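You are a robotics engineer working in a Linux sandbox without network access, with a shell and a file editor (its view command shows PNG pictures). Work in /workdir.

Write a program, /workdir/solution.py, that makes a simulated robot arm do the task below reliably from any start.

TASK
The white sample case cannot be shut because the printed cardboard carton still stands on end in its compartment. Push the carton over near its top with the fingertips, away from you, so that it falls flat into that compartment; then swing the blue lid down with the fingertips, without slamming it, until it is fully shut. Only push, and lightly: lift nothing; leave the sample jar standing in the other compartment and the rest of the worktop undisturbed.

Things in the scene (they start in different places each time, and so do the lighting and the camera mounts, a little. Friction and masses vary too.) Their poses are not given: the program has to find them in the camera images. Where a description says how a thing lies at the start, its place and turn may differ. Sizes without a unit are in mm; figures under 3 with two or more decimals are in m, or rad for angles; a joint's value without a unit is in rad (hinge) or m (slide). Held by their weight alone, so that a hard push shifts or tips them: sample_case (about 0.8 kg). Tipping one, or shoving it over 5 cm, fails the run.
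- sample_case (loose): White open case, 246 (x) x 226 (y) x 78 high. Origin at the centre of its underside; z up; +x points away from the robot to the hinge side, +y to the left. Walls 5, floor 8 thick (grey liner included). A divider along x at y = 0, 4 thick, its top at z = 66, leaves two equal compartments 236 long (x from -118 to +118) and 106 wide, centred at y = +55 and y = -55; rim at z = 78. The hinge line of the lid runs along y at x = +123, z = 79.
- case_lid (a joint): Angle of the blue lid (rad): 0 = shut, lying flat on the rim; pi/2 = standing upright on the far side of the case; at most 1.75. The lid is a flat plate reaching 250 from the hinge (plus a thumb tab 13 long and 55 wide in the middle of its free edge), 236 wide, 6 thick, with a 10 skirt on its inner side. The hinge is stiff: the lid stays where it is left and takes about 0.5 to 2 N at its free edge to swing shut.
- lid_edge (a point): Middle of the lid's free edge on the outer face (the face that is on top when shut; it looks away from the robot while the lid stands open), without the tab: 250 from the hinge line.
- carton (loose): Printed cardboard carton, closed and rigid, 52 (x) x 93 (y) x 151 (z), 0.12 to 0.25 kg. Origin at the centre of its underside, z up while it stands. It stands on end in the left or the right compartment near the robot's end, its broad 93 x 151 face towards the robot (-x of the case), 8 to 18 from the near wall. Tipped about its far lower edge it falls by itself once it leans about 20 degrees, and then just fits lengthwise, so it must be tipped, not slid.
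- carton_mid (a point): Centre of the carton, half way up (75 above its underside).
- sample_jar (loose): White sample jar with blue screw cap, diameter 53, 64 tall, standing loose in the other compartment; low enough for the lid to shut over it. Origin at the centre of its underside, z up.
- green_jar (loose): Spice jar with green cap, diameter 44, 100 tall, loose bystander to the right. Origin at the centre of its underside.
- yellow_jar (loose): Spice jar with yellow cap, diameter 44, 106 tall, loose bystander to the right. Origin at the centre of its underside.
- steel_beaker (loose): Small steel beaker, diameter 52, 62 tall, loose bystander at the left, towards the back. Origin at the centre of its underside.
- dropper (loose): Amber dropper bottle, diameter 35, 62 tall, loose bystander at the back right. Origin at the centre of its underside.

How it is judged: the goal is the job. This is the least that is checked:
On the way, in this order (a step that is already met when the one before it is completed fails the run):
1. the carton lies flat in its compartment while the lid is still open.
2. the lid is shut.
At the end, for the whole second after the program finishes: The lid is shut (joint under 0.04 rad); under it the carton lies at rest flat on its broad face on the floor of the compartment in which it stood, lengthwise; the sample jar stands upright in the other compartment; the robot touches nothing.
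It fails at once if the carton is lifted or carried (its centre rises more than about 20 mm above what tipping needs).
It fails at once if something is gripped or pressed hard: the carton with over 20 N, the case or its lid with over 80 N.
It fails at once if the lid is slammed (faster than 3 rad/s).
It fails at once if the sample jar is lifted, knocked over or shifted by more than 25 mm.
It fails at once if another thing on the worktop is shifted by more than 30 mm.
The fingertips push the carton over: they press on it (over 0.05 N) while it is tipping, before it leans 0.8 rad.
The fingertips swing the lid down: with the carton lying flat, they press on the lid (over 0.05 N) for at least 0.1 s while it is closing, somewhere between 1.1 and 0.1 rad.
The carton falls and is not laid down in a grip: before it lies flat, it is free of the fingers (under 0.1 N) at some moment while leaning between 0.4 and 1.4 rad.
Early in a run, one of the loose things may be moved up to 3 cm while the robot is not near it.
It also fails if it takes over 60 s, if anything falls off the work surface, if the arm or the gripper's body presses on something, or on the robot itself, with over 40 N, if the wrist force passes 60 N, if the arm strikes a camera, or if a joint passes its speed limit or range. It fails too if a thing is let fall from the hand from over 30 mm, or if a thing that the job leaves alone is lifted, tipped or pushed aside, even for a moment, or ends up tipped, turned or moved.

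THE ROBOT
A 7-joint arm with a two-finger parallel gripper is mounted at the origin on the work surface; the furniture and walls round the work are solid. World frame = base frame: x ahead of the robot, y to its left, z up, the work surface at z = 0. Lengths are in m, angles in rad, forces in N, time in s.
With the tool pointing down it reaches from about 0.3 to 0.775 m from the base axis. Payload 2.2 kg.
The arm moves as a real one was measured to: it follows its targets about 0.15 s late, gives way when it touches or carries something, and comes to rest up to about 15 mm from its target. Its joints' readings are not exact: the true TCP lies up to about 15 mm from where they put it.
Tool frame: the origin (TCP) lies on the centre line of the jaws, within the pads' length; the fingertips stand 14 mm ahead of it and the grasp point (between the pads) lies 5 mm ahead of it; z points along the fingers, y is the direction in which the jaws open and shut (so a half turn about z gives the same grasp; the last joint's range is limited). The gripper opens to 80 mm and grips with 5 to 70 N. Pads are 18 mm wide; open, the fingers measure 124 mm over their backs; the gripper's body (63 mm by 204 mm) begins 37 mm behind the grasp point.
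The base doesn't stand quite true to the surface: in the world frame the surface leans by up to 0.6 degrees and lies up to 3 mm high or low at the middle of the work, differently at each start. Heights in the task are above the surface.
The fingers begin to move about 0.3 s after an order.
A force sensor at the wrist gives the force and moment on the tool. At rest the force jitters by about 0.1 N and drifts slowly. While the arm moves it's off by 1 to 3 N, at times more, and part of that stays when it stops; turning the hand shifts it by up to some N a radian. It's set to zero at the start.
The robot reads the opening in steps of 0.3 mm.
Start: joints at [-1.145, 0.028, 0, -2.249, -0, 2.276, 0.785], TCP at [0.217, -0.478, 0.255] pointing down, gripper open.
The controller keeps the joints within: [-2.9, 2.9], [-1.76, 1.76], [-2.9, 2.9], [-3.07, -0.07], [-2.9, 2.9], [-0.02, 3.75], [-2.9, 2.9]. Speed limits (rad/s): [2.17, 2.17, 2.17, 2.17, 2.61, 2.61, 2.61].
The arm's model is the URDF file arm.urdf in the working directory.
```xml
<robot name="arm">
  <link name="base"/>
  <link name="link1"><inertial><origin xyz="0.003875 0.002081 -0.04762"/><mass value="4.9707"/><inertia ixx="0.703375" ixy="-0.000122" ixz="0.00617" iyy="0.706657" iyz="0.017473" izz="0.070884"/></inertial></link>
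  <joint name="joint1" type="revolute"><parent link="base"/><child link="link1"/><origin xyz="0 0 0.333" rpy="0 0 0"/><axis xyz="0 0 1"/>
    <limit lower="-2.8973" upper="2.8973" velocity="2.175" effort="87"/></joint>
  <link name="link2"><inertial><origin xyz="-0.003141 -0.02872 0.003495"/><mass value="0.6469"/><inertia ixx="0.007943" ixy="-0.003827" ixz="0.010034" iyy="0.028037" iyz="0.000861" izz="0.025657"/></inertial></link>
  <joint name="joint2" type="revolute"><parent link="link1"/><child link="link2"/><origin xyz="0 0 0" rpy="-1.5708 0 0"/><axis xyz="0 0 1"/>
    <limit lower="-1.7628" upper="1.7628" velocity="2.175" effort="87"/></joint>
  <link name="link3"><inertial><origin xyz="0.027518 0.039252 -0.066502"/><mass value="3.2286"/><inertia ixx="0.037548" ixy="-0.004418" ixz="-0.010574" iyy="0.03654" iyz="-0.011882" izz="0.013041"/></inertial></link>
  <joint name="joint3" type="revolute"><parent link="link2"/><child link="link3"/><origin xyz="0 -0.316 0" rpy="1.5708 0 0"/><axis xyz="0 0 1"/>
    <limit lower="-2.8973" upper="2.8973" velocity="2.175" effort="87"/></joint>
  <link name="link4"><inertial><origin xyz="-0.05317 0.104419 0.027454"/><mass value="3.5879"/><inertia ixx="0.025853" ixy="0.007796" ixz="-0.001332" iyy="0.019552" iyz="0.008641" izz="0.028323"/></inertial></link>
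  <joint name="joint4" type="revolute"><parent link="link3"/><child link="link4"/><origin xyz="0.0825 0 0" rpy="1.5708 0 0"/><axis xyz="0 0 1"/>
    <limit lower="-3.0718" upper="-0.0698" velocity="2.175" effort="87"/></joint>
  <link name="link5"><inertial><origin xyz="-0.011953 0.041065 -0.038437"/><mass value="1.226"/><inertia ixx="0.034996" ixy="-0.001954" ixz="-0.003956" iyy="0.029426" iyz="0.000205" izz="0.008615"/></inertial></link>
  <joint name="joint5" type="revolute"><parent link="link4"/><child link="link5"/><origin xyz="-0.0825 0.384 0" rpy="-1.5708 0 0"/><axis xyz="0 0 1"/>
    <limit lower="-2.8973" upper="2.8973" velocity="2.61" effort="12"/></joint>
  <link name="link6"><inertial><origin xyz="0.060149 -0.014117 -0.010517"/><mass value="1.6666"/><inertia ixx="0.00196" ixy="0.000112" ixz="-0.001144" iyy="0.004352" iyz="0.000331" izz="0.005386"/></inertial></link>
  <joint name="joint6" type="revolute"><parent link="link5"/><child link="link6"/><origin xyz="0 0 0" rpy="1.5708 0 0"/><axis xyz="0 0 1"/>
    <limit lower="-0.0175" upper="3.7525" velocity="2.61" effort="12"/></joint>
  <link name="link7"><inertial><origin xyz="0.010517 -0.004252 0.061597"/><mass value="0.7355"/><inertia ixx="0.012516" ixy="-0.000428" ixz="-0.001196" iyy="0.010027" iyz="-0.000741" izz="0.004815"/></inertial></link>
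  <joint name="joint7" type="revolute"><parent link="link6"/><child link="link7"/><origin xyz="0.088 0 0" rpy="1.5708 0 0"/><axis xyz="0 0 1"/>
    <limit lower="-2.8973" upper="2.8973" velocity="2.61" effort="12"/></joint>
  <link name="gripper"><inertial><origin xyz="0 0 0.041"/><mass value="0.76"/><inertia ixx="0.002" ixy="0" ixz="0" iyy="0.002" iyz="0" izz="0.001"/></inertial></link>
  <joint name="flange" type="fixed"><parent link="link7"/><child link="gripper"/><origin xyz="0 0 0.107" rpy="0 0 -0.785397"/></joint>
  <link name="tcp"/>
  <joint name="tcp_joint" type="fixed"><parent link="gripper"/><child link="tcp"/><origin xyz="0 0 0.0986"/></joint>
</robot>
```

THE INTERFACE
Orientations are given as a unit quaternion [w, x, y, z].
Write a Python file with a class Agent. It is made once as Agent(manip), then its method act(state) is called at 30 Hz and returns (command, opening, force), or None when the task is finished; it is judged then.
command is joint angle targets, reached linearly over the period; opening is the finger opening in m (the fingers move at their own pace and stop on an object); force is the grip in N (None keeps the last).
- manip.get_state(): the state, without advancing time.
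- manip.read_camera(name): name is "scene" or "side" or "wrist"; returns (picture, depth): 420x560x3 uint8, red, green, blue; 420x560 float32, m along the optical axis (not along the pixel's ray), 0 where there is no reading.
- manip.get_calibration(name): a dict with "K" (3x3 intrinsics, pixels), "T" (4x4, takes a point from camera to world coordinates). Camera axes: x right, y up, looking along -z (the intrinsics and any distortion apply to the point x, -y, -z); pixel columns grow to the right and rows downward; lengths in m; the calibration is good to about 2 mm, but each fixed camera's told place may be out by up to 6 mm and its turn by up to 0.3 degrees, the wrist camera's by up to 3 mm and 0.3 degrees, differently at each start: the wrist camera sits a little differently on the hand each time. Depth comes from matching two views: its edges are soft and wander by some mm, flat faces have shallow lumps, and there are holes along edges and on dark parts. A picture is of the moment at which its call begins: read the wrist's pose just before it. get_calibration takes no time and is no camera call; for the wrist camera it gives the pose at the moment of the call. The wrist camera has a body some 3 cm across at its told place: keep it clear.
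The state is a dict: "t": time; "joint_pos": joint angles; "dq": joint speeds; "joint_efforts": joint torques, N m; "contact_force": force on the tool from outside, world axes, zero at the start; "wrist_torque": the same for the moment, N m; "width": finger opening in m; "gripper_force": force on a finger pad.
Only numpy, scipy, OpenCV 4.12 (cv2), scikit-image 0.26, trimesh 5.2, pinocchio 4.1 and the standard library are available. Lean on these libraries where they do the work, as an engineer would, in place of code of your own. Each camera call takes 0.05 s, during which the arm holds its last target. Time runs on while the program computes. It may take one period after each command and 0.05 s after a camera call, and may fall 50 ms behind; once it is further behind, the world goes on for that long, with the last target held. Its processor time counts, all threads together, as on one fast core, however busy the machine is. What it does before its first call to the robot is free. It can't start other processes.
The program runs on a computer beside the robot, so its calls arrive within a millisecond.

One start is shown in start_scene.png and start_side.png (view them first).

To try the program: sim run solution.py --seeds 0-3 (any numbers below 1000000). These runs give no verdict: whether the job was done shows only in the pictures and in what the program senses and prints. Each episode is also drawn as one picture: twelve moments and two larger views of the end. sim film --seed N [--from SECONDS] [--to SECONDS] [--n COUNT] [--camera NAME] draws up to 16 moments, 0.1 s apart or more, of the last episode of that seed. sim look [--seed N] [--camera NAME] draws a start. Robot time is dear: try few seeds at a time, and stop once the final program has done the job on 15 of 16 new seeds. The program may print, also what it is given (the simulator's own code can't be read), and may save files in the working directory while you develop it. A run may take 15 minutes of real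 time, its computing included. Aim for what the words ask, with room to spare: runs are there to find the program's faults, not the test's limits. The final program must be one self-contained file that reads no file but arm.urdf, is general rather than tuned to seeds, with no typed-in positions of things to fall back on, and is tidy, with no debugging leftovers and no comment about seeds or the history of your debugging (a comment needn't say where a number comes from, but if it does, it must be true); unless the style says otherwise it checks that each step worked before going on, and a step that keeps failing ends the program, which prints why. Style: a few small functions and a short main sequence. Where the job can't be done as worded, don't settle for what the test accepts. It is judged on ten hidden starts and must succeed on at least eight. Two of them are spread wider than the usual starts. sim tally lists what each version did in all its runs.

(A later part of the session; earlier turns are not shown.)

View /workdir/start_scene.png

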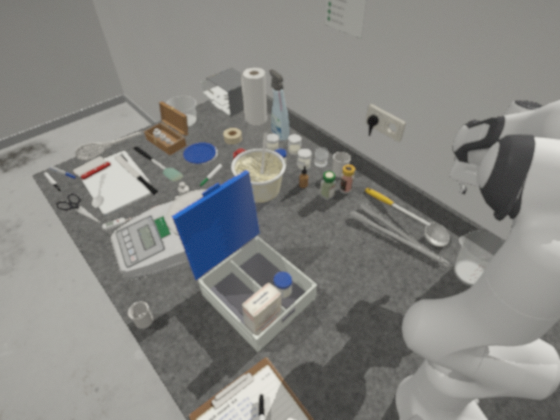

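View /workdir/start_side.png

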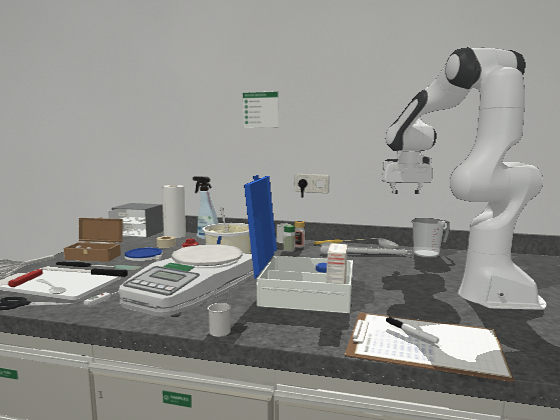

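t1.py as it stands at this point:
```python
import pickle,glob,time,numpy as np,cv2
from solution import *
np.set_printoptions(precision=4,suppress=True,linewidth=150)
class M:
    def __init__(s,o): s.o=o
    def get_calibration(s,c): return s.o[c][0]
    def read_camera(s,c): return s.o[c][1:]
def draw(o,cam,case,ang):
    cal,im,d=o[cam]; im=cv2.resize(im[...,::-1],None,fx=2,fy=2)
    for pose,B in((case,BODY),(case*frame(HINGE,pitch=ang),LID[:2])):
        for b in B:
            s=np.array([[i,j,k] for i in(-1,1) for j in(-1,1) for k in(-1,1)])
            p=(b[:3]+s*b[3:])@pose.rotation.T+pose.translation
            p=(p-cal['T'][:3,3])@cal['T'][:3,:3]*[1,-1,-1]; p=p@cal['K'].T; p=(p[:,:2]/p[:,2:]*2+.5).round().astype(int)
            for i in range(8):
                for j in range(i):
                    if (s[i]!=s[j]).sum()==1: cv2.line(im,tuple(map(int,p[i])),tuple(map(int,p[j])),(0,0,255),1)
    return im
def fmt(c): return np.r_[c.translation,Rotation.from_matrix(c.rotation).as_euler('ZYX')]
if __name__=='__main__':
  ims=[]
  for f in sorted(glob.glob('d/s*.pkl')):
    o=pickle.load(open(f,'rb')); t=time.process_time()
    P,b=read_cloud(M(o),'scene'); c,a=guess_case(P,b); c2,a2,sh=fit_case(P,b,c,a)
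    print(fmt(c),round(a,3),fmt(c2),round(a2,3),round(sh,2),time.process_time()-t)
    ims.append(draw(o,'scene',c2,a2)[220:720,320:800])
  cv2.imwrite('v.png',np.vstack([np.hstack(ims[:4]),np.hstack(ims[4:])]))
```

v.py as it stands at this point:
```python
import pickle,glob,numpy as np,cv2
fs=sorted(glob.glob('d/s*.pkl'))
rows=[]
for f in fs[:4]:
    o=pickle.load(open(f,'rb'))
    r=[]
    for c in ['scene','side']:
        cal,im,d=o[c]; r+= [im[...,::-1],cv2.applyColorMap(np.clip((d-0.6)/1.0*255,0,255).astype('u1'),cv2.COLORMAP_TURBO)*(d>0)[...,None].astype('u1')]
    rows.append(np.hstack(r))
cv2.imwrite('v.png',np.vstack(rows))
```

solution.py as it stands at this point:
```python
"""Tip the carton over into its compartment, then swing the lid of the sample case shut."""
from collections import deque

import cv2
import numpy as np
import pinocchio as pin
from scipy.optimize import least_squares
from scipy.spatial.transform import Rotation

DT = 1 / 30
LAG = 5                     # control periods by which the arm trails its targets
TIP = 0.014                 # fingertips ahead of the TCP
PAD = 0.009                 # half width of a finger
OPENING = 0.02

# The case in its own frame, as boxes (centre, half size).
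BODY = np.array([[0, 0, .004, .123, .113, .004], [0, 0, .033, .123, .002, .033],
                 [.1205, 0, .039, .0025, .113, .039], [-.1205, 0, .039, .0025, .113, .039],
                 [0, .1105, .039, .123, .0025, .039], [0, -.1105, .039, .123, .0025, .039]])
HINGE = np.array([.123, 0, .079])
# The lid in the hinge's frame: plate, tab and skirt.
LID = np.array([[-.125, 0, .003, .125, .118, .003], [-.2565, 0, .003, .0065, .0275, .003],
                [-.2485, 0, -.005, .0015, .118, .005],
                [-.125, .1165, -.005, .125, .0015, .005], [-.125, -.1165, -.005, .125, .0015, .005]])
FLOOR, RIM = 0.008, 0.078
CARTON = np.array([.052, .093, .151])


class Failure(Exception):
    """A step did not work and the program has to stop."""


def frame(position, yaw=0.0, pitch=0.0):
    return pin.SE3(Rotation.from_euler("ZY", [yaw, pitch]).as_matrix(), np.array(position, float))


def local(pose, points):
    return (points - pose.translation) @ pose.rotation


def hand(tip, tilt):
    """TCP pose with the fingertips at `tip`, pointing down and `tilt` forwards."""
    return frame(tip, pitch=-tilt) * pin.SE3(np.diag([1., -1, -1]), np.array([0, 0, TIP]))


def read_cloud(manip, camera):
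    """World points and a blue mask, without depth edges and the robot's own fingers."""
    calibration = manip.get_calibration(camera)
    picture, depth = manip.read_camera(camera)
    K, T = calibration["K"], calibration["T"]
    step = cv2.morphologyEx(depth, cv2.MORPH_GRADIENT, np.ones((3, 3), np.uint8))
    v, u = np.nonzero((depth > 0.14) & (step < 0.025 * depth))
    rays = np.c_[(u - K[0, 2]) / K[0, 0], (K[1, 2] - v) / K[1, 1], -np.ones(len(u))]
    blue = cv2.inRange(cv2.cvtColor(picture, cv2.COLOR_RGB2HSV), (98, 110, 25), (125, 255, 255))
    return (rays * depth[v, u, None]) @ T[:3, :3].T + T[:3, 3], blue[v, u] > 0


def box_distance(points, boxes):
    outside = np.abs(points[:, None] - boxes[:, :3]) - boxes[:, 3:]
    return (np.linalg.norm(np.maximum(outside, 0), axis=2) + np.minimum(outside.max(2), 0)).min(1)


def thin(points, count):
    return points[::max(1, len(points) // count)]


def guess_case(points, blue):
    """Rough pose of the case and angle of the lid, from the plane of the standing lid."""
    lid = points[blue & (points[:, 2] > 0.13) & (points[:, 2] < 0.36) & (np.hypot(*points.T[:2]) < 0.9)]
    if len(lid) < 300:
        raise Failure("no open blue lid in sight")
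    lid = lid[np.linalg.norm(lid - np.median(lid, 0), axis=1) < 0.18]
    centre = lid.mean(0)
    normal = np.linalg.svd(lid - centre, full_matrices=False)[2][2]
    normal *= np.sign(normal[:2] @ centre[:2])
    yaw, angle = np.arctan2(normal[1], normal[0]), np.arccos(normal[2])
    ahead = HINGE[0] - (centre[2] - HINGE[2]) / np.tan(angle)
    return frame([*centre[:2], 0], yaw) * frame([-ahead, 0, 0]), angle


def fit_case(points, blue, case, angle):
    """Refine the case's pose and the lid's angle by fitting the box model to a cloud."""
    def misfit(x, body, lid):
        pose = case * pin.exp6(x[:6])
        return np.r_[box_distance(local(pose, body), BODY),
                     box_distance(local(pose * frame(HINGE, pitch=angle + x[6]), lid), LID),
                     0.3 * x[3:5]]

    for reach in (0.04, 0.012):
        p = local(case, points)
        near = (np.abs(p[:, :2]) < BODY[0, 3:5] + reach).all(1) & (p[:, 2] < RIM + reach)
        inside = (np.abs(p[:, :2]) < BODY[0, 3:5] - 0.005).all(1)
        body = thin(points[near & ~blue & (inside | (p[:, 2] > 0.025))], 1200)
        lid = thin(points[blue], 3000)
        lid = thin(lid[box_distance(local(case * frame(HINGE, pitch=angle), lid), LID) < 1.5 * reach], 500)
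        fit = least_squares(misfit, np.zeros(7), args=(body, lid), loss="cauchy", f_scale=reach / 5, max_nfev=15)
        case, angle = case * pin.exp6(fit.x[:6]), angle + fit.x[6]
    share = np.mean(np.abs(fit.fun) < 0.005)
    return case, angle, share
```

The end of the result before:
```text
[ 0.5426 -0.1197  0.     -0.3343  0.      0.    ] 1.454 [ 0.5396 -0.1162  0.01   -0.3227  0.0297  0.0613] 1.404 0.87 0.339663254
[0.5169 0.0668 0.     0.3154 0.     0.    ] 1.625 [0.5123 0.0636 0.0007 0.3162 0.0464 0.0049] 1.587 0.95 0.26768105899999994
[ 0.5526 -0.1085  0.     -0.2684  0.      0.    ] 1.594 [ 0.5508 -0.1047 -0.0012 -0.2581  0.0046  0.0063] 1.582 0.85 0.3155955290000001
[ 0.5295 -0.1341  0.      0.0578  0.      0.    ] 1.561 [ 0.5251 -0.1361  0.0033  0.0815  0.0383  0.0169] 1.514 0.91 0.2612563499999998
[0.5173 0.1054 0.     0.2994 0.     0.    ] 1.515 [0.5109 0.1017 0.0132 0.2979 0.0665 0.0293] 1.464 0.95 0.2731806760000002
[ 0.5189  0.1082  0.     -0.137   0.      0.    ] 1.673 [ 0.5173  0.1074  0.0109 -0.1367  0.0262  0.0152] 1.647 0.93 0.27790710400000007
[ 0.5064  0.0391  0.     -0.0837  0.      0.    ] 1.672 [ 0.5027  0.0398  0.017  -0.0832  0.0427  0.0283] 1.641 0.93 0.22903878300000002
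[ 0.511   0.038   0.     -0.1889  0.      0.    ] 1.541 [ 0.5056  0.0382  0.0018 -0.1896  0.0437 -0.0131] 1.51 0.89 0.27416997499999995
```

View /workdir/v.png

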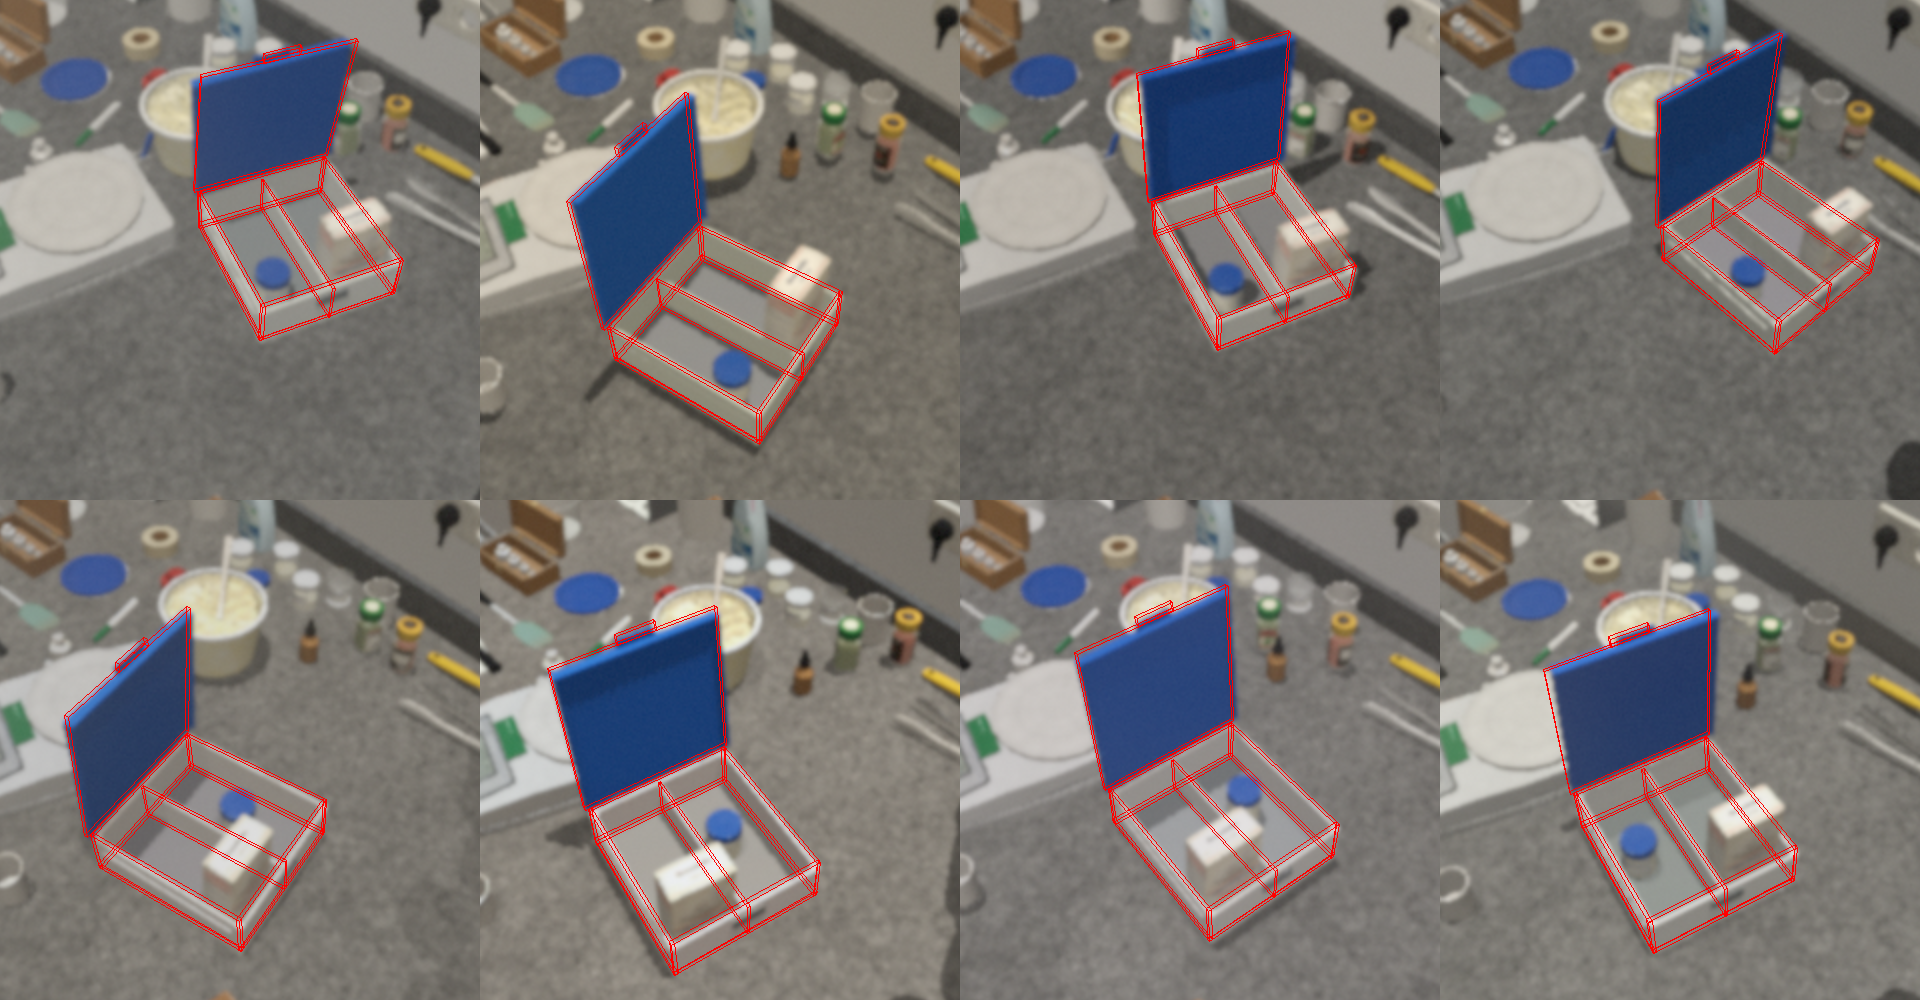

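```bash
cd /workdir; python - <<'E'
s=open('solution.py').read()
a=s.index('def fit_case')
s=s[:a]+'''def fit_case(points, blue, case, angle):
    """Refine the case's pose and the lid's angle by fitting the box model to a cloud."""
    def misfit(x, body, lid, top):
        pose = case * pin.exp6(x[:6])
        return np.r_[box_distance(local(pose, body), BODY), local(pose, top)[:, 2],
                     box_distance(local(pose * frame(HINGE, pitch=angle + x[6]), lid), LID)]

    for reach in (0.04, 0.012):
        p = local(case, points)
        beyond = (np.abs(p[:, :2]) - BODY[0, 3:5]).max(1)
        body = thin(points[~blue & (beyond < reach) & (p[:, 2] < RIM + reach)
                           & ((beyond < -0.005) | (p[:, 2] > 0.025))], 1200)
        top = thin(points[(beyond > reach) & (beyond < 0.15) & (np.abs(p[:, 2]) < reach)], 400)
        lid = thin(points[blue], 3000)
        lid = thin(lid[box_distance(local(case * frame(HINGE, pitch=angle), lid), LID) < 1.5 * reach], 500)
        fit = least_squares(misfit, np.zeros(7), args=(body, lid, top),
                            loss="cauchy", f_scale=reach / 5, max_nfev=15)
        case, angle = case * pin.exp6(fit.x[:6]), angle + fit.x[6]
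    share = np.mean(np.abs(fit.fun) < 0.005)
    return case, angle, share


class Arm:
    """Cartesian moves as generators of joint targets, with the arm's sag trimmed out."""

    def __init__(self, manip):
        self.manip = manip
        self.model = pin.buildModelFromUrdf("arm.urdf")
        self.data = self.model.createData()
        self.tcp = self.model.getFrameId("tcp")
        self.q = np.array(manip.get_state()["joint_pos"])
        self.sent = deque([self.q] * LAG, LAG)
        self.trim = np.zeros(7)

    def pose(self, q):
        pin.framesForwardKinematics(self.model, self.data, q)
        return self.data.oMf[self.tcp].copy()

    def solve(self, goal, q):
        for _ in range(4):
            error = pin.log6(self.pose(q).actInv(goal)).vector
            J = pin.computeFrameJacobian(self.model, self.data, q, self.tcp)
            inverse = J.T @ np.linalg.inv(J @ J.T + 1e-4 * np.eye(6))
            q = q + inverse @ error - 0.01 * q[2] * (np.eye(7) - inverse @ J)[2]
        return np.clip(q, self.model.lowerPositionLimit + 0.05, self.model.upperPositionLimit - 0.05)

    def step(self, goal, gain):
        q = self.solve(goal, self.q)
        if np.abs(q - self.q).max() > 1.6 * DT or np.linalg.norm(pin.log6(self.pose(q).actInv(goal)).vector) > 0.005:
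            raise Failure("the arm cannot follow the path")
        self.trim = np.clip(self.trim + gain * DT * (self.sent[0] - self.manip.get_state()["joint_pos"]), -0.04, 0.04)
        self.q = q
        self.sent.append(q)
        return q + self.trim

    def follow(self, path, seconds, gain=0.0):
        for s in np.linspace(0, 1, int(seconds / DT) + 2)[1:]:
            yield self.step(path((1 - np.cos(np.pi * s)) / 2), gain)

    def move(self, goal, speed=0.25, settle=0.0):
        start = self.pose(self.q)
        shift, turn = goal.translation - start.translation, pin.log3(start.rotation.T @ goal.rotation)
        yield from self.follow(lambda s: pin.SE3(start.rotation @ pin.exp3(s * turn), start.translation + s * shift),
                               0.4 + max(np.linalg.norm(shift) / speed, np.linalg.norm(turn) / 0.6))
        if settle:
            yield from self.follow(lambda s: goal, 0.2)
            yield from self.follow(lambda s: goal, settle, gain=2.0)
'''
open('solution.py','w').write(s)
open('cap2.py','w').write(s+'''
import pickle
class Agent:
    def __init__(s,m):
        s.m=m; s.arm=Arm(m); s.g=s.run(); s.log=[]; s.views=[]
    def snap(s):
        m=s.m
        s.views.append({c:(m.get_calibration(c),)+tuple(m.read_camera(c)) for c in ['wrist','scene','side']})
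    def run(s):
        arm=s.arm
        case,ang=guess_case(*read_cloud(s.m,'scene')); s.case=(case.homogeneous,ang)
        p=arm.pose(arm.q); p.translation[2]=0.42
        yield from arm.move(p)
        for tip,t in [((-.17,0,.43),.75),((-.18,0,.30),.85),((-.15,0,.23),.5),((-.1,0,.40),.6),((0.03,0,.41),.5),((.17,0,.40),.35)]:
            yield from arm.move(case*hand(tip,t),settle=1.5)
            s.snap()
    def act(s,st):
        q=next(s.g,None)
        if q is None:
            pickle.dump((s.log,s.views,s.case),open('d/w%d.pkl'%(s.case[0][0,3]*1e4),'wb')); return None
        s.log.append((st,s.arm.q,q))
        return q,OPENING,10
''')
E
sim run cap2.py --seeds 0-2; ls d pics
```

```text
seed 0: stopped at 5.70 s: the program stopped with an error, or used up its computing time (5.7 s)
  peaks (forces smoothed over 0.04 s; joint_speed as a share of its limit): {'wrist_N': 1.44, 'joint_speed': 0.37}
  printed:
    Traceback (most recent call last):
      File "/workdir/cap2.py", line 165, in act
        q=next(s.g,None)
      File "/workdir/cap2.py", line 162, in run
        yield from arm.move(case*hand(tip,t),settle=1.5)
      File "/workdir/cap2.py", line 143, in move
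        yield from self.follow(lambda s: pin.SE3(start.rotation @ pin.exp3(s * turn), start.translation + s * shift),
      File "/workdir/cap2.py", line 138, in follow
        yield self.step(path((1 - np.cos(np.pi * s)) / 2), gain)
              ~~~~~~~~~^^^^^^^^^^^^^^^^^^^^^^^^^^^^^^^^^^^^^^^^^
      File "/workdir/cap2.py", line 130, in step
        raise Failure("the arm cannot follow the path")
    program.Failure: the arm cannot follow the path
seed 1: stopped at 6.53 s: the program stopped with an error, or used up its computing time (6.53 s)
  peaks (forces smoothed over 0.04 s; joint_speed as a share of its limit): {'wrist_N': 4.38, 'joint_speed': 0.3}
  printed:
    Traceback (most recent call last):
      File "/workdir/cap2.py", line 165, in act
        q=next(s.g,None)
      File "/workdir/cap2.py", line 162, in run
        yield from arm.move(case*hand(tip,t),settle=1.5)
      File "/workdir/cap2.py", line 143, in move
        yield from self.follow(lambda s: pin.SE3(start.rotation @ pin.exp3(s * turn), start.translation + s * shift),
      File "/workdir/cap2.py", line 138, in follow
        yield self.step(path((1 - np.cos(np.pi * s)) / 2), gain)
              ~~~~~~~~~^^^^^^^^^^^^^^^^^^^^^^^^^^^^^^^^^^^^^^^^^
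      File "/workdir/cap2.py", line 130, in step
        raise Failure("the arm cannot follow the path")
    program.Failure: the arm cannot follow the path
seed 2: stopped at 5.80 s: the program stopped with an error, or used up its computing time (5.8 s)
  peaks (forces smoothed over 0.04 s; joint_speed as a share of its limit): {'wrist_N': 1.41, 'joint_speed': 0.35}
  printed:
    Traceback (most recent call last):
      File "/workdir/cap2.py", line 165, in act
        q=next(s.g,None)
      File "/workdir/cap2.py", line 162, in run
        yield from arm.move(case*hand(tip,t),settle=1.5)
      File "/workdir/cap2.py", line 143, in move
        yield from self.follow(lambda s: pin.SE3(start.rotation @ pin.exp3(s * turn), start.translation + s * shift),
      File "/workdir/cap2.py", line 138, in follow
        yield self.step(path((1 - np.cos(np.pi * s)) / 2), gain)
              ~~~~~~~~~^^^^^^^^^^^^^^^^^^^^^^^^^^^^^^^^^^^^^^^^^
      File "/workdir/cap2.py", line 130, in step
        raise Failure("the arm cannot follow the path")
    program.Failure: the arm cannot follow the path
seed 0 drawn, picture: /workdir/pics/film_11_0.png
seed 1 drawn, picture: /workdir/pics/film_11_1.png
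seed 2 drawn, picture: /workdir/pics/film_11_2.png
3 run
d:
s0_3227.pkl
s1_6757.pkl
s2_2454.pkl
s3_4305.pkl
s4_4470.pkl
s5_116.pkl
s5_6897.pkl
s7_1450.pkl

pics:
film_11_0.png
film_11_1.png
film_11_2.png
```

```bash
cd /workdir; cat > t2.py <<'E'
from solution import *
np.set_printoptions(precision=2,suppress=True,linewidth=150)
class M:
    def get_state(s): return {'joint_pos':np.array([-1.145, 0.028, 0, -2.249, -0, 2.276, 0.785])}
arm=Arm(M())
for cx,cy,yaw in [(.54,-.12,-.33),(.49,.0,0),(.5,-.14,.35),(.58,.16,-.35)]:
  case=frame([cx,cy,0],yaw); print(cx,cy,yaw)
  for tip,t in [((-.17,0,.43),.75),((-.18,0,.30),.85),((-.15,0,.23),.5),((-.1,0,.40),.6),((-.1,0,.40),.45),((0.03,0,.41),.5),((.21,0,.38),.35),((-.14,0.055,.14),.35),((-.14,0.055,.14),.2),((-.11,0,.085),0)]:
    q=np.array([0,0,0,-2.2,0,2.3,.78]); g=case*hand(tip,t)
    for i in range(100): q=arm.solve(g,q)
    print('  ',tip,t,q,round(np.linalg.norm(pin.log6(arm.pose(q).actInv(g)).vector),4))
E
python t2.py
```

```text
0.54 -0.12 -0.33
   (-0.17, 0, 0.43) 0.75 [-0.16 -0.99  0.01 -2.88 -0.23  2.62  1.12] 0.0
   (-0.18, 0, 0.3) 0.85 [-0.45 -0.76  0.05 -3.02 -1.05  3.24  1.79] 0.0965
   (-0.15, 0, 0.23) 0.5 [-0.27 -0.44  0.06 -2.98 -0.3   3.03  1.19] 0.0
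   (-0.1, 0, 0.4) 0.6 [-0.18 -0.63 -0.01 -2.68 -0.18  2.64  1.06] 0.0
   (-0.1, 0, 0.4) 0.45 [-0.16 -0.58 -0.02 -2.57 -0.12  2.44  1.01] 0.0
   (0.03, 0, 0.41) 0.5 [-0.2  -0.19 -0.02 -2.23 -0.1   2.53  0.97] 0.0
   (0.21, 0, 0.38) 0.35 [-0.23  0.45 -0.01 -1.39 -0.03  2.19  0.88] 0.0
   (-0.14, 0.055, 0.14) 0.35 [-0.21 -0.05  0.04 -2.8  -0.83  3.07  1.75] 0.0
   (-0.14, 0.055, 0.14) 0.2 [-0.07 -0.06  0.01 -2.77 -0.21  2.9   1.25] 0.0
   (-0.11, 0, 0.085) 0 [-0.17  0.17 -0.02 -2.58  0.01  2.76  0.92] 0.0
0.49 0.0 0
   (-0.17, 0, 0.43) 0.75 [-0.   -1.32  0.   -3.    0.    2.44  0.78] 0.0
   (-0.18, 0, 0.3) 0.85 [ 0.   -1.37  0.04 -3.02  0.06  2.88  0.76] 0.4502
   (-0.15, 0, 0.23) 0.5 [-0.   -0.74  0.   -3.02  0.    2.94  0.78] 0.1916
   (-0.1, 0, 0.4) 0.6 [-0.   -0.89  0.   -2.84  0.    2.55  0.78] 0.0
   (-0.1, 0, 0.4) 0.45 [-0.   -0.82  0.   -2.73  0.    2.36  0.79] 0.0
   (0.03, 0, 0.41) 0.5 [-0.   -0.39  0.   -2.42  0.    2.53  0.79] 0.0
   (0.21, 0, 0.38) 0.35 [ 0.    0.24 -0.   -1.71 -0.    2.3   0.79] 0.0
   (-0.14, 0.055, 0.14) 0.35 [-0.09 -0.25  0.28 -3.02 -0.05  3.19  1.03] 0.0699
   (-0.14, 0.055, 0.14) 0.2 [ 0.12 -0.26  0.03 -3.   -0.11  2.94  1.04] 0.0
   (-0.11, 0, 0.085) 0 [-0.    0.04 -0.   -2.79 -0.    2.83  0.79] 0.0
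0.5 -0.14 0.35
   (-0.17, 0, 0.43) 0.75 [-0.49 -0.78 -0.24 -2.65  0.59  2.2  -0.54] 0.0
   (-0.18, 0, 0.3) 0.85 [-0.53 -0.63 -0.25 -2.86  0.99  2.4  -1.04] 0.0
   (-0.15, 0, 0.23) 0.5 [-0.4  -0.4  -0.16 -2.82  0.72  2.63 -0.73] 0.0
   (-0.1, 0, 0.4) 0.6 [-0.39 -0.59 -0.14 -2.57  0.52  2.32 -0.38] 0.0
   (-0.1, 0, 0.4) 0.45 [-0.41 -0.55 -0.1  -2.5   0.36  2.23 -0.25] 0.0
   (0.03, 0, 0.41) 0.5 [-0.26 -0.27 -0.05 -2.27  0.41  2.36 -0.11] 0.0
   (0.21, 0, 0.38) 0.35 [-0.13  0.26 -0.01 -1.67  0.2   2.23  0.2 ] 0.0
   (-0.14, 0.055, 0.14) 0.35 [-0.09 -0.19 -0.24 -2.9   0.85  2.91 -0.71] 0.0
   (-0.14, 0.055, 0.14) 0.2 [-0.3  -0.19 -0.06 -2.89  0.4   2.83 -0.3 ] 0.0
   (-0.11, 0, 0.085) 0 [-0.38  0.16 -0.04 -2.61  0.02  2.77  0.  ] 0.0
0.58 0.16 -0.35
   (-0.17, 0, 0.43) 0.75 [ 0.43 -0.52  0.2  -2.47 -0.7   2.3   2.15] 0.0
   (-0.18, 0, 0.3) 0.85 [ 0.18 -0.39  0.45 -2.66 -1.06  2.54  2.62] 0.0
   (-0.15, 0, 0.23) 0.5 [ 0.35 -0.15  0.14 -2.58 -0.79  2.64  2.3 ] 0.0
   (-0.1, 0, 0.4) 0.6 [ 0.38 -0.33  0.1  -2.35 -0.59  2.37  1.97] 0.0
   (-0.1, 0, 0.4) 0.45 [ 0.4  -0.29  0.07 -2.28 -0.4   2.27  1.82] 0.0
   (0.03, 0, 0.41) 0.5 [ 0.28 -0.02  0.03 -1.99 -0.42  2.34  1.68] 0.0
   (0.21, 0, 0.38) 0.35 [ 0.14  0.57  0.01 -1.2  -0.19  2.07  1.35] 0.0
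   (-0.14, 0.055, 0.14) 0.35 [ 0.46  0.2   0.06 -2.39 -0.73  2.72  2.3 ] 0.0
   (-0.14, 0.055, 0.14) 0.2 [ 0.43  0.21  0.09 -2.36 -0.38  2.67  1.98] 0.0
   (-0.11, 0, 0.085) 0 [ 0.34  0.32  0.05 -2.34 -0.03  2.66  1.55] 0.0
```

```bash
cd /workdir; sed -i 's/for tip,t in \[.*\]:/for tip,t in [((-.05,0,.42),.45),((-.07,0,.33),.35),((-.12,0,.24),0),((0.0,0,.42),.45),((.17,0,.40),.35)]:/' cap2.py; sim run cap2.py --seeds 0-2 
cat > t3.py <<'E'
from t1 import *
ims=[]
import matplotlib
E
python -c "import matplotlib" ; cat > t3.py <<'E'
from t1 import *
rows=[]
arm=Arm(type('M',(),{'get_state':lambda s:{'joint_pos':np.zeros(7)}})())
for f in sorted(glob.glob('d/w*.pkl')):
    log,views,(H,a)=pickle.load(open(f,'rb')); c=pin.SE3(H); print(f,fmt(c),a); ims=[]
    for cam,o in [('scene',views[0]),('side',views[0])]+[('wrist',o) for o in views]:
        P,b=read_cloud(M(o),cam)
        try: c2,a2,sh=fit_case(P,b,c,a)
        except Exception as e: print(e); c2,a2,sh=c,a,0
        p=local(c2,P); k=(abs(p[:,0]+.06)<.07)&(abs(p[:,1])<.115)&(abs(p[:,2]-.159)<.01)&~b
        top=p[k]; e=np.r_[np.percentile(top[:,:2],[2,98],axis=0).T.ravel(),np.median(top[:,2])] if len(top) else 0
        print(cam,fmt(c2),round(a2,3),round(sh,2),e, (c2*frame(HINGE,pitch=a2)).act(np.array([-.25,0,0])))
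        if cam=='wrist': ims.append(cv2.resize(draw(o,cam,c2,a2),(448,336),interpolation=cv2.INTER_AREA))
    rows.append(np.hstack(ims))
    if len(rows)==1:
        rows.append(np.hstack([cv2.resize(cv2.applyColorMap(np.clip(o['wrist'][2]/.6*255,0,255).astype('u1'),cv2.COLORMAP_TURBO),(448,336)) for o in views]))
        for st,q,cmd in log[::10]:
            print(round(st['t'],2),(arm.pose(st['joint_pos']).translation-arm.pose(q).translation)*1e3,(arm.pose(cmd).translation-arm.pose(q).translation)*1e3,st['contact_force'])
cv2.imwrite('v.png',np.vstack(rows))
E
OMP_NUM_THREADS=1 python t3.py
```

View /workdir/v.png

```text
seed 0: ran (18.43 s)
  peaks (forces smoothed over 0.04 s; joint_speed as a share of its limit): {'wrist_N': 1.44, 'joint_speed': 0.45}
seed 1: ran (19.1 s)
  peaks (forces smoothed over 0.04 s; joint_speed as a share of its limit): {'wrist_N': 4.38, 'joint_speed': 0.4}
seed 2: ran (18.5 s)
  peaks (forces smoothed over 0.04 s; joint_speed as a share of its limit): {'wrist_N': 1.41, 'joint_speed': 0.46}
seed 0 drawn, picture: /workdir/pics/film_14_0.png
seed 1 drawn, picture: /workdir/pics/film_14_1.png
seed 2 drawn, picture: /workdir/pics/film_14_2.png
3 run
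d/w5168.pkl [0.5169 0.0668 0.     0.3154 0.     0.    ] 1.6245538150811205
scene [ 0.5163  0.0641 -0.0024  0.3084  0.0049  0.0056] 1.628 0.96 [-0.1035 -0.0622 -0.0901 -0.0153  0.1556] [0.6491 0.1044 0.3255]
side [0.5132 0.0644 0.0014 0.2982 0.0117 0.0023] 1.564 0.93 [-0.0929 -0.0616 -0.0563 -0.0139  0.1544] [0.6331 0.1004 0.329 ]
wrist [ 0.5214  0.0553  0.0086  0.3106 -0.0054 -0.0171] 1.632 1.0 [-0.0972 -0.0549 -0.0983 -0.016   0.1578] [0.6496 0.1023 0.3378]
wrist [ 0.5212  0.0584  0.0085  0.3139 -0.0065 -0.0144] 1.628 1.0 [-0.0974 -0.0551 -0.0985 -0.015   0.1578] [0.6483 0.1047 0.338 ]
wrist [ 0.5223  0.0611  0.0176  0.314  -0.0494 -0.0122] 1.625 0.96 [-0.0931 -0.0516 -0.0952 -0.0157  0.1513] [0.6353 0.1019 0.3526]
wrist [ 0.5226  0.0559  0.0083  0.3102 -0.0075 -0.0151] 1.631 0.99 [-0.0958 -0.0544 -0.1005 -0.014   0.1574] [0.6502 0.102  0.3378]
wrist [ 0.5603  0.0725  0.0068  0.3136 -0.0098 -0.0174] 1.461 0.94 0 [0.6465 0.1064 0.3352]
0.0 [ 0.     0.    -0.378] [0. 0. 0.] [0. 0. 0.]
0.38 [  1.1196  -2.4815 -37.6691] [0. 0. 0.] [-0.7066 -0.3234 -1.4373]
0.72 [  2.1711  -4.5081 -47.5312] [0. 0. 0.] [ 0.7393  0.0523 -1.8723]
1.05 [  1.2522  -2.4828 -20.0042] [0. 0. 0.] [-0.9278  0.0026  1.5055]
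1.38 [ -3.9802 -12.5219  -3.1058] [0. 0. 0.] [-0.0991  0.264   0.3205]
1.72 [ -9.0939 -37.7431  -4.7902] [0. 0. 0.] [-0.743  -1.0131 -0.5246]
2.05 [-15.1299 -46.5998  -2.1582] [0. 0. 0.] [-0.4974  0.0836  0.3434]
2.38 [-17.9139 -52.0084  -2.042 ] [0. 0. 0.] [0.3402 0.4732 0.9709]
2.72 [-19.5128 -51.2781  -1.9857] [0. 0. 0.] [ 0.5222 -1.2892  1.1615]
3.05 [-20.1002 -45.2172  -2.146 ] [0. 0. 0.] [-0.2923 -1.1889 -1.1352]
3.38 [-19.8383 -35.001   -1.1423] [0. 0. 0.] [-0.1255 -0.5861 -0.3438]
3.72 [-17.817  -22.5574  -3.9525] [0. 0. 0.] [ 0.2044  1.259  -0.0588]
4.05 [-8.4695 -5.6079 -3.614 ] [0. 0. 0.] [0.232  1.9345 0.4976]
4.38 [-4.4571  0.2353 -3.6371] [ 0.899  -0.0916  0.718 ] [-0.2454  1.0892  0.3604]
4.72 [-3.1575 -0.2185 -1.6534] [3.6507 0.0405 2.1055] [-0.0894  0.9062  0.1603]
5.05 [-0.7371 -0.3707 -1.1159] [4.8877 0.2624 2.8313] [-0.4482  0.9921  0.25  ]
5.38 [ 0.0029 -0.1371 -0.5398] [5.0756 0.5225 3.2581] [-0.3003  1.0018  0.1649]
5.72 [ 0.0993  0.0254 -0.0976] [5.0928 0.5312 3.3419] [-0.439   1.0154  0.1041]
6.2 [ 4.1401  1.2886 18.2854] [5.154  0.8175 3.2168] [-0.7207  1.2993  0.8008]
6.53 [ 8.9834  2.6934 31.4349] [5.3427 1.5821 2.9033] [0.2058 1.2744 0.3778]
6.87 [3.9679 1.5617 0.4341] [5.4039 1.76   2.7601] [ 0.3658  1.3997 -0.7669]
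7.2 [4.4025 1.4589 0.0523] [3.3685 1.1017 2.7656] [-0.1077  0.981   0.2867]
7.53 [ 4.1129  0.7898 -0.4303] [0.4792 0.4773 2.7074] [-0.1756  0.9731  0.2402]
7.87 [ 1.933   0.4135 -0.5841] [-1.5592  0.1871  3.1783] [-0.0867  1.0946  0.2415]
8.2 [0.0899 0.1326 0.0761] [-2.0565  0.098   3.2174] [0.1894 1.3023 0.2482]
8.53 [0.0285 0.0916 0.2635] [-2.0136  0.1049  3.1756] [0.0531 1.0542 0.3816]
9.02 [ 9.0997  3.0678 20.5621] [-1.6146  0.1017  2.9621] [-0.025   0.4913  0.184 ]
9.35 [10.0071  5.6312 25.7743] [-1.0048 -0.0056  2.634 ] [-0.5267  0.281   0.4776]
9.68 [2.331  3.9083 4.773 ] [-0.7762 -0.0302  2.4961] [ 0.6675  0.5933 -0.1047]
10.02 [ 0.1243  2.6123 -1.9622] [-0.8221 -0.7979  3.0599] [ 0.2104  1.2798 -0.1153]
10.35 [-1.1035  0.8773  0.7266] [-0.5216 -2.1079  3.7064] [0.454  0.9157 0.2452]
10.68 [-1.0105 -0.3794  0.8714] [ 0.3061 -2.2966  2.8937] [0.13   0.8864 0.0531]
11.02 [ 0.1506 -1.2916 -0.1981] [ 0.5173 -1.7675  2.7974] [0.2976 1.2106 0.0214]
11.35 [ 0.2562 -1.0062 -0.0795] [ 0.4041 -0.901   2.8974] [ 0.4178  1.339  -0.0974]
11.83 [ -9.7445  -3.8256 -17.2976] [ 0.2345 -0.7297  2.8083] [-0.2717  0.8398  0.0641]
12.17 [-18.6884 -10.203  -41.1838] [-0.0736 -0.4909  2.3753] [ 0.1109  2.1491 -1.3046]
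12.5 [-22.5315  -9.4643 -34.253 ] [-0.1412 -0.2157  1.7802] [-1.2906  1.1229  2.2675]
12.83 [-11.3044  -4.3669  -8.6512] [-0.099  -0.0694  1.5133] [0.4257 1.1526 1.0774]
13.17 [-5.3002 -2.6671 -1.9111] [1.001  0.4662 1.8307] [-0.1452  1.1831  0.532 ]
13.5 [-1.902  -0.9519 -0.1556] [3.4115 1.571  2.7679] [-0.3903  1.1416  0.3905]
13.83 [0.9539 0.0554 0.9968] [3.493  1.6333 2.3874] [ 0.2065  0.8917 -0.1947]
14.17 [1.7174 0.2927 0.8394] [2.4592 1.432  1.6511] [-0.0055  1.0029  0.7167]
14.5 [ 1.7688  0.2355 -0.3856] [1.2913 1.2398 1.6207] [-0.38    1.2004  0.0019]
14.98 [-15.4821  -5.4551   1.5313] [0.9366 1.2258 1.8025] [-0.2738  0.8488  0.5114]
15.32 [-55.7777 -16.0585   7.7471] [1.0178 1.7428 2.0878] [-1.3017  1.4196 -0.6983]
15.65 [-39.009   -9.213    3.8363] [1.1577 2.8113 2.2879] [-0.6539  1.4105 -0.2885]
15.98 [-1.4013  2.709  -2.3888] [1.1934 3.0911 2.3333] [0.7277 0.9285 0.2479]
16.32 [ 1.636   3.2795 -0.9436] [0.1724 1.3242 3.0449] [0.2127 1.2291 0.2863]
16.65 [-0.9898  1.2818  0.6497] [ 0.0169 -0.3295  3.1585] [-0.0493  1.0574  0.3616]
16.98 [-1.2109  0.3625  0.3956] [ 0.9293 -0.8217  2.6796] [-0.2348  0.9829  0.5278]
17.32 [-0.0427 -0.2394 -0.0841] [ 1.2333 -0.8297  2.6853] [0.0594 1.0587 0.1483]
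d/w5426.pkl [ 0.5426 -0.1197  0.     -0.3343  0.      0.    ] 1.4539958338467818
scene [ 0.5404 -0.1176  0.0056 -0.3125  0.0011  0.0041] 1.452 0.9 [-0.1024 -0.0645 -0.0841 -0.0114  0.1559] [ 0.6291 -0.1476  0.3328]
side [ 0.5474 -0.1201 -0.0059 -0.3215 -0.0015  0.0029] 1.453 0.93 [-0.1047 -0.0658 -0.0647 -0.0078  0.1519] [ 0.6355 -0.1504  0.3215]
wrist [ 0.5521 -0.1286  0.0115 -0.3221 -0.0192 -0.0037] 1.452 1.0 [-0.0925 -0.0497 -0.0934 -0.0109  0.1579] [ 0.6351 -0.1551  0.3404]
wrist [ 0.557  -0.1273  0.0114 -0.3171 -0.0188 -0.0013] 1.555 1.0 [-0.0975 -0.0554 -0.0929 -0.0103  0.1578] [ 0.6643 -0.162   0.3426]
wrist [ 0.5592 -0.1271  0.0218 -0.3181 -0.0656  0.005 ] 1.454 0.96 [-0.0933 -0.0518 -0.0913 -0.0102  0.151 ] [ 0.6272 -0.1513  0.3545]
wrist [ 0.5567 -0.131   0.0108 -0.3211 -0.0202 -0.0036] 1.459 0.99 [-0.0972 -0.0539 -0.0911 -0.0098  0.1577] [ 0.6412 -0.1579  0.3401]
wrist [ 0.5574 -0.1297  0.0081 -0.3247 -0.0213 -0.0068] 1.458 0.99 0 [ 0.6414 -0.1556  0.3375]
d/w5525.pkl [ 0.5526 -0.1085  0.     -0.2684  0.      0.    ] 1.593979573286851
scene [ 0.5505 -0.1041 -0.0078 -0.2613 -0.0034  0.0091] 1.608 0.92 [-0.1046 -0.0695 -0.0872 -0.0114  0.1556] [ 0.6765 -0.1408  0.3215]
side [ 0.5573 -0.1065 -0.0071 -0.2824 -0.0093  0.012 ] 1.595 0.91 [-0.1038 -0.0715 -0.065  -0.0129  0.153 ] [ 0.6771 -0.1454  0.323 ]
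wrist [ 0.5548 -0.122   0.0074 -0.2737 -0.0215 -0.0082] 1.595 0.99 [-0.0964 -0.0539 -0.0935 -0.0112  0.1576] [ 0.673  -0.1524  0.339 ]
wrist [ 0.5578 -0.121   0.0073 -0.2339 -0.0214 -0.0066] 1.337 1.0 [-0.1022 -0.0583 -0.0904 -0.0074  0.1576] [ 0.6148 -0.1324  0.3308]
wrist [ 0.5638 -0.1202  0.0071 -0.2687 -0.0213 -0.0053] 1.594 1.0 [-0.1062 -0.0633 -0.093  -0.011   0.1576] [ 0.6817 -0.1508  0.3387]
wrist [ 0.5549 -0.1223  0.0066 -0.2747 -0.0208 -0.0076] 1.598 0.99 [-0.0939 -0.0523 -0.0926 -0.01    0.1568] [ 0.6738 -0.1533  0.3382]
wrist [ 0.5959 -0.0843  0.004  -0.3283 -0.0248 -0.0094] 1.515 0.87 0 [ 0.6923 -0.1139  0.3352]
Traceback (most recent call last):
  File "<string>", line 1, in <module>
    import matplotlib
ModuleNotFoundError: No module named 'matplotlib'
```

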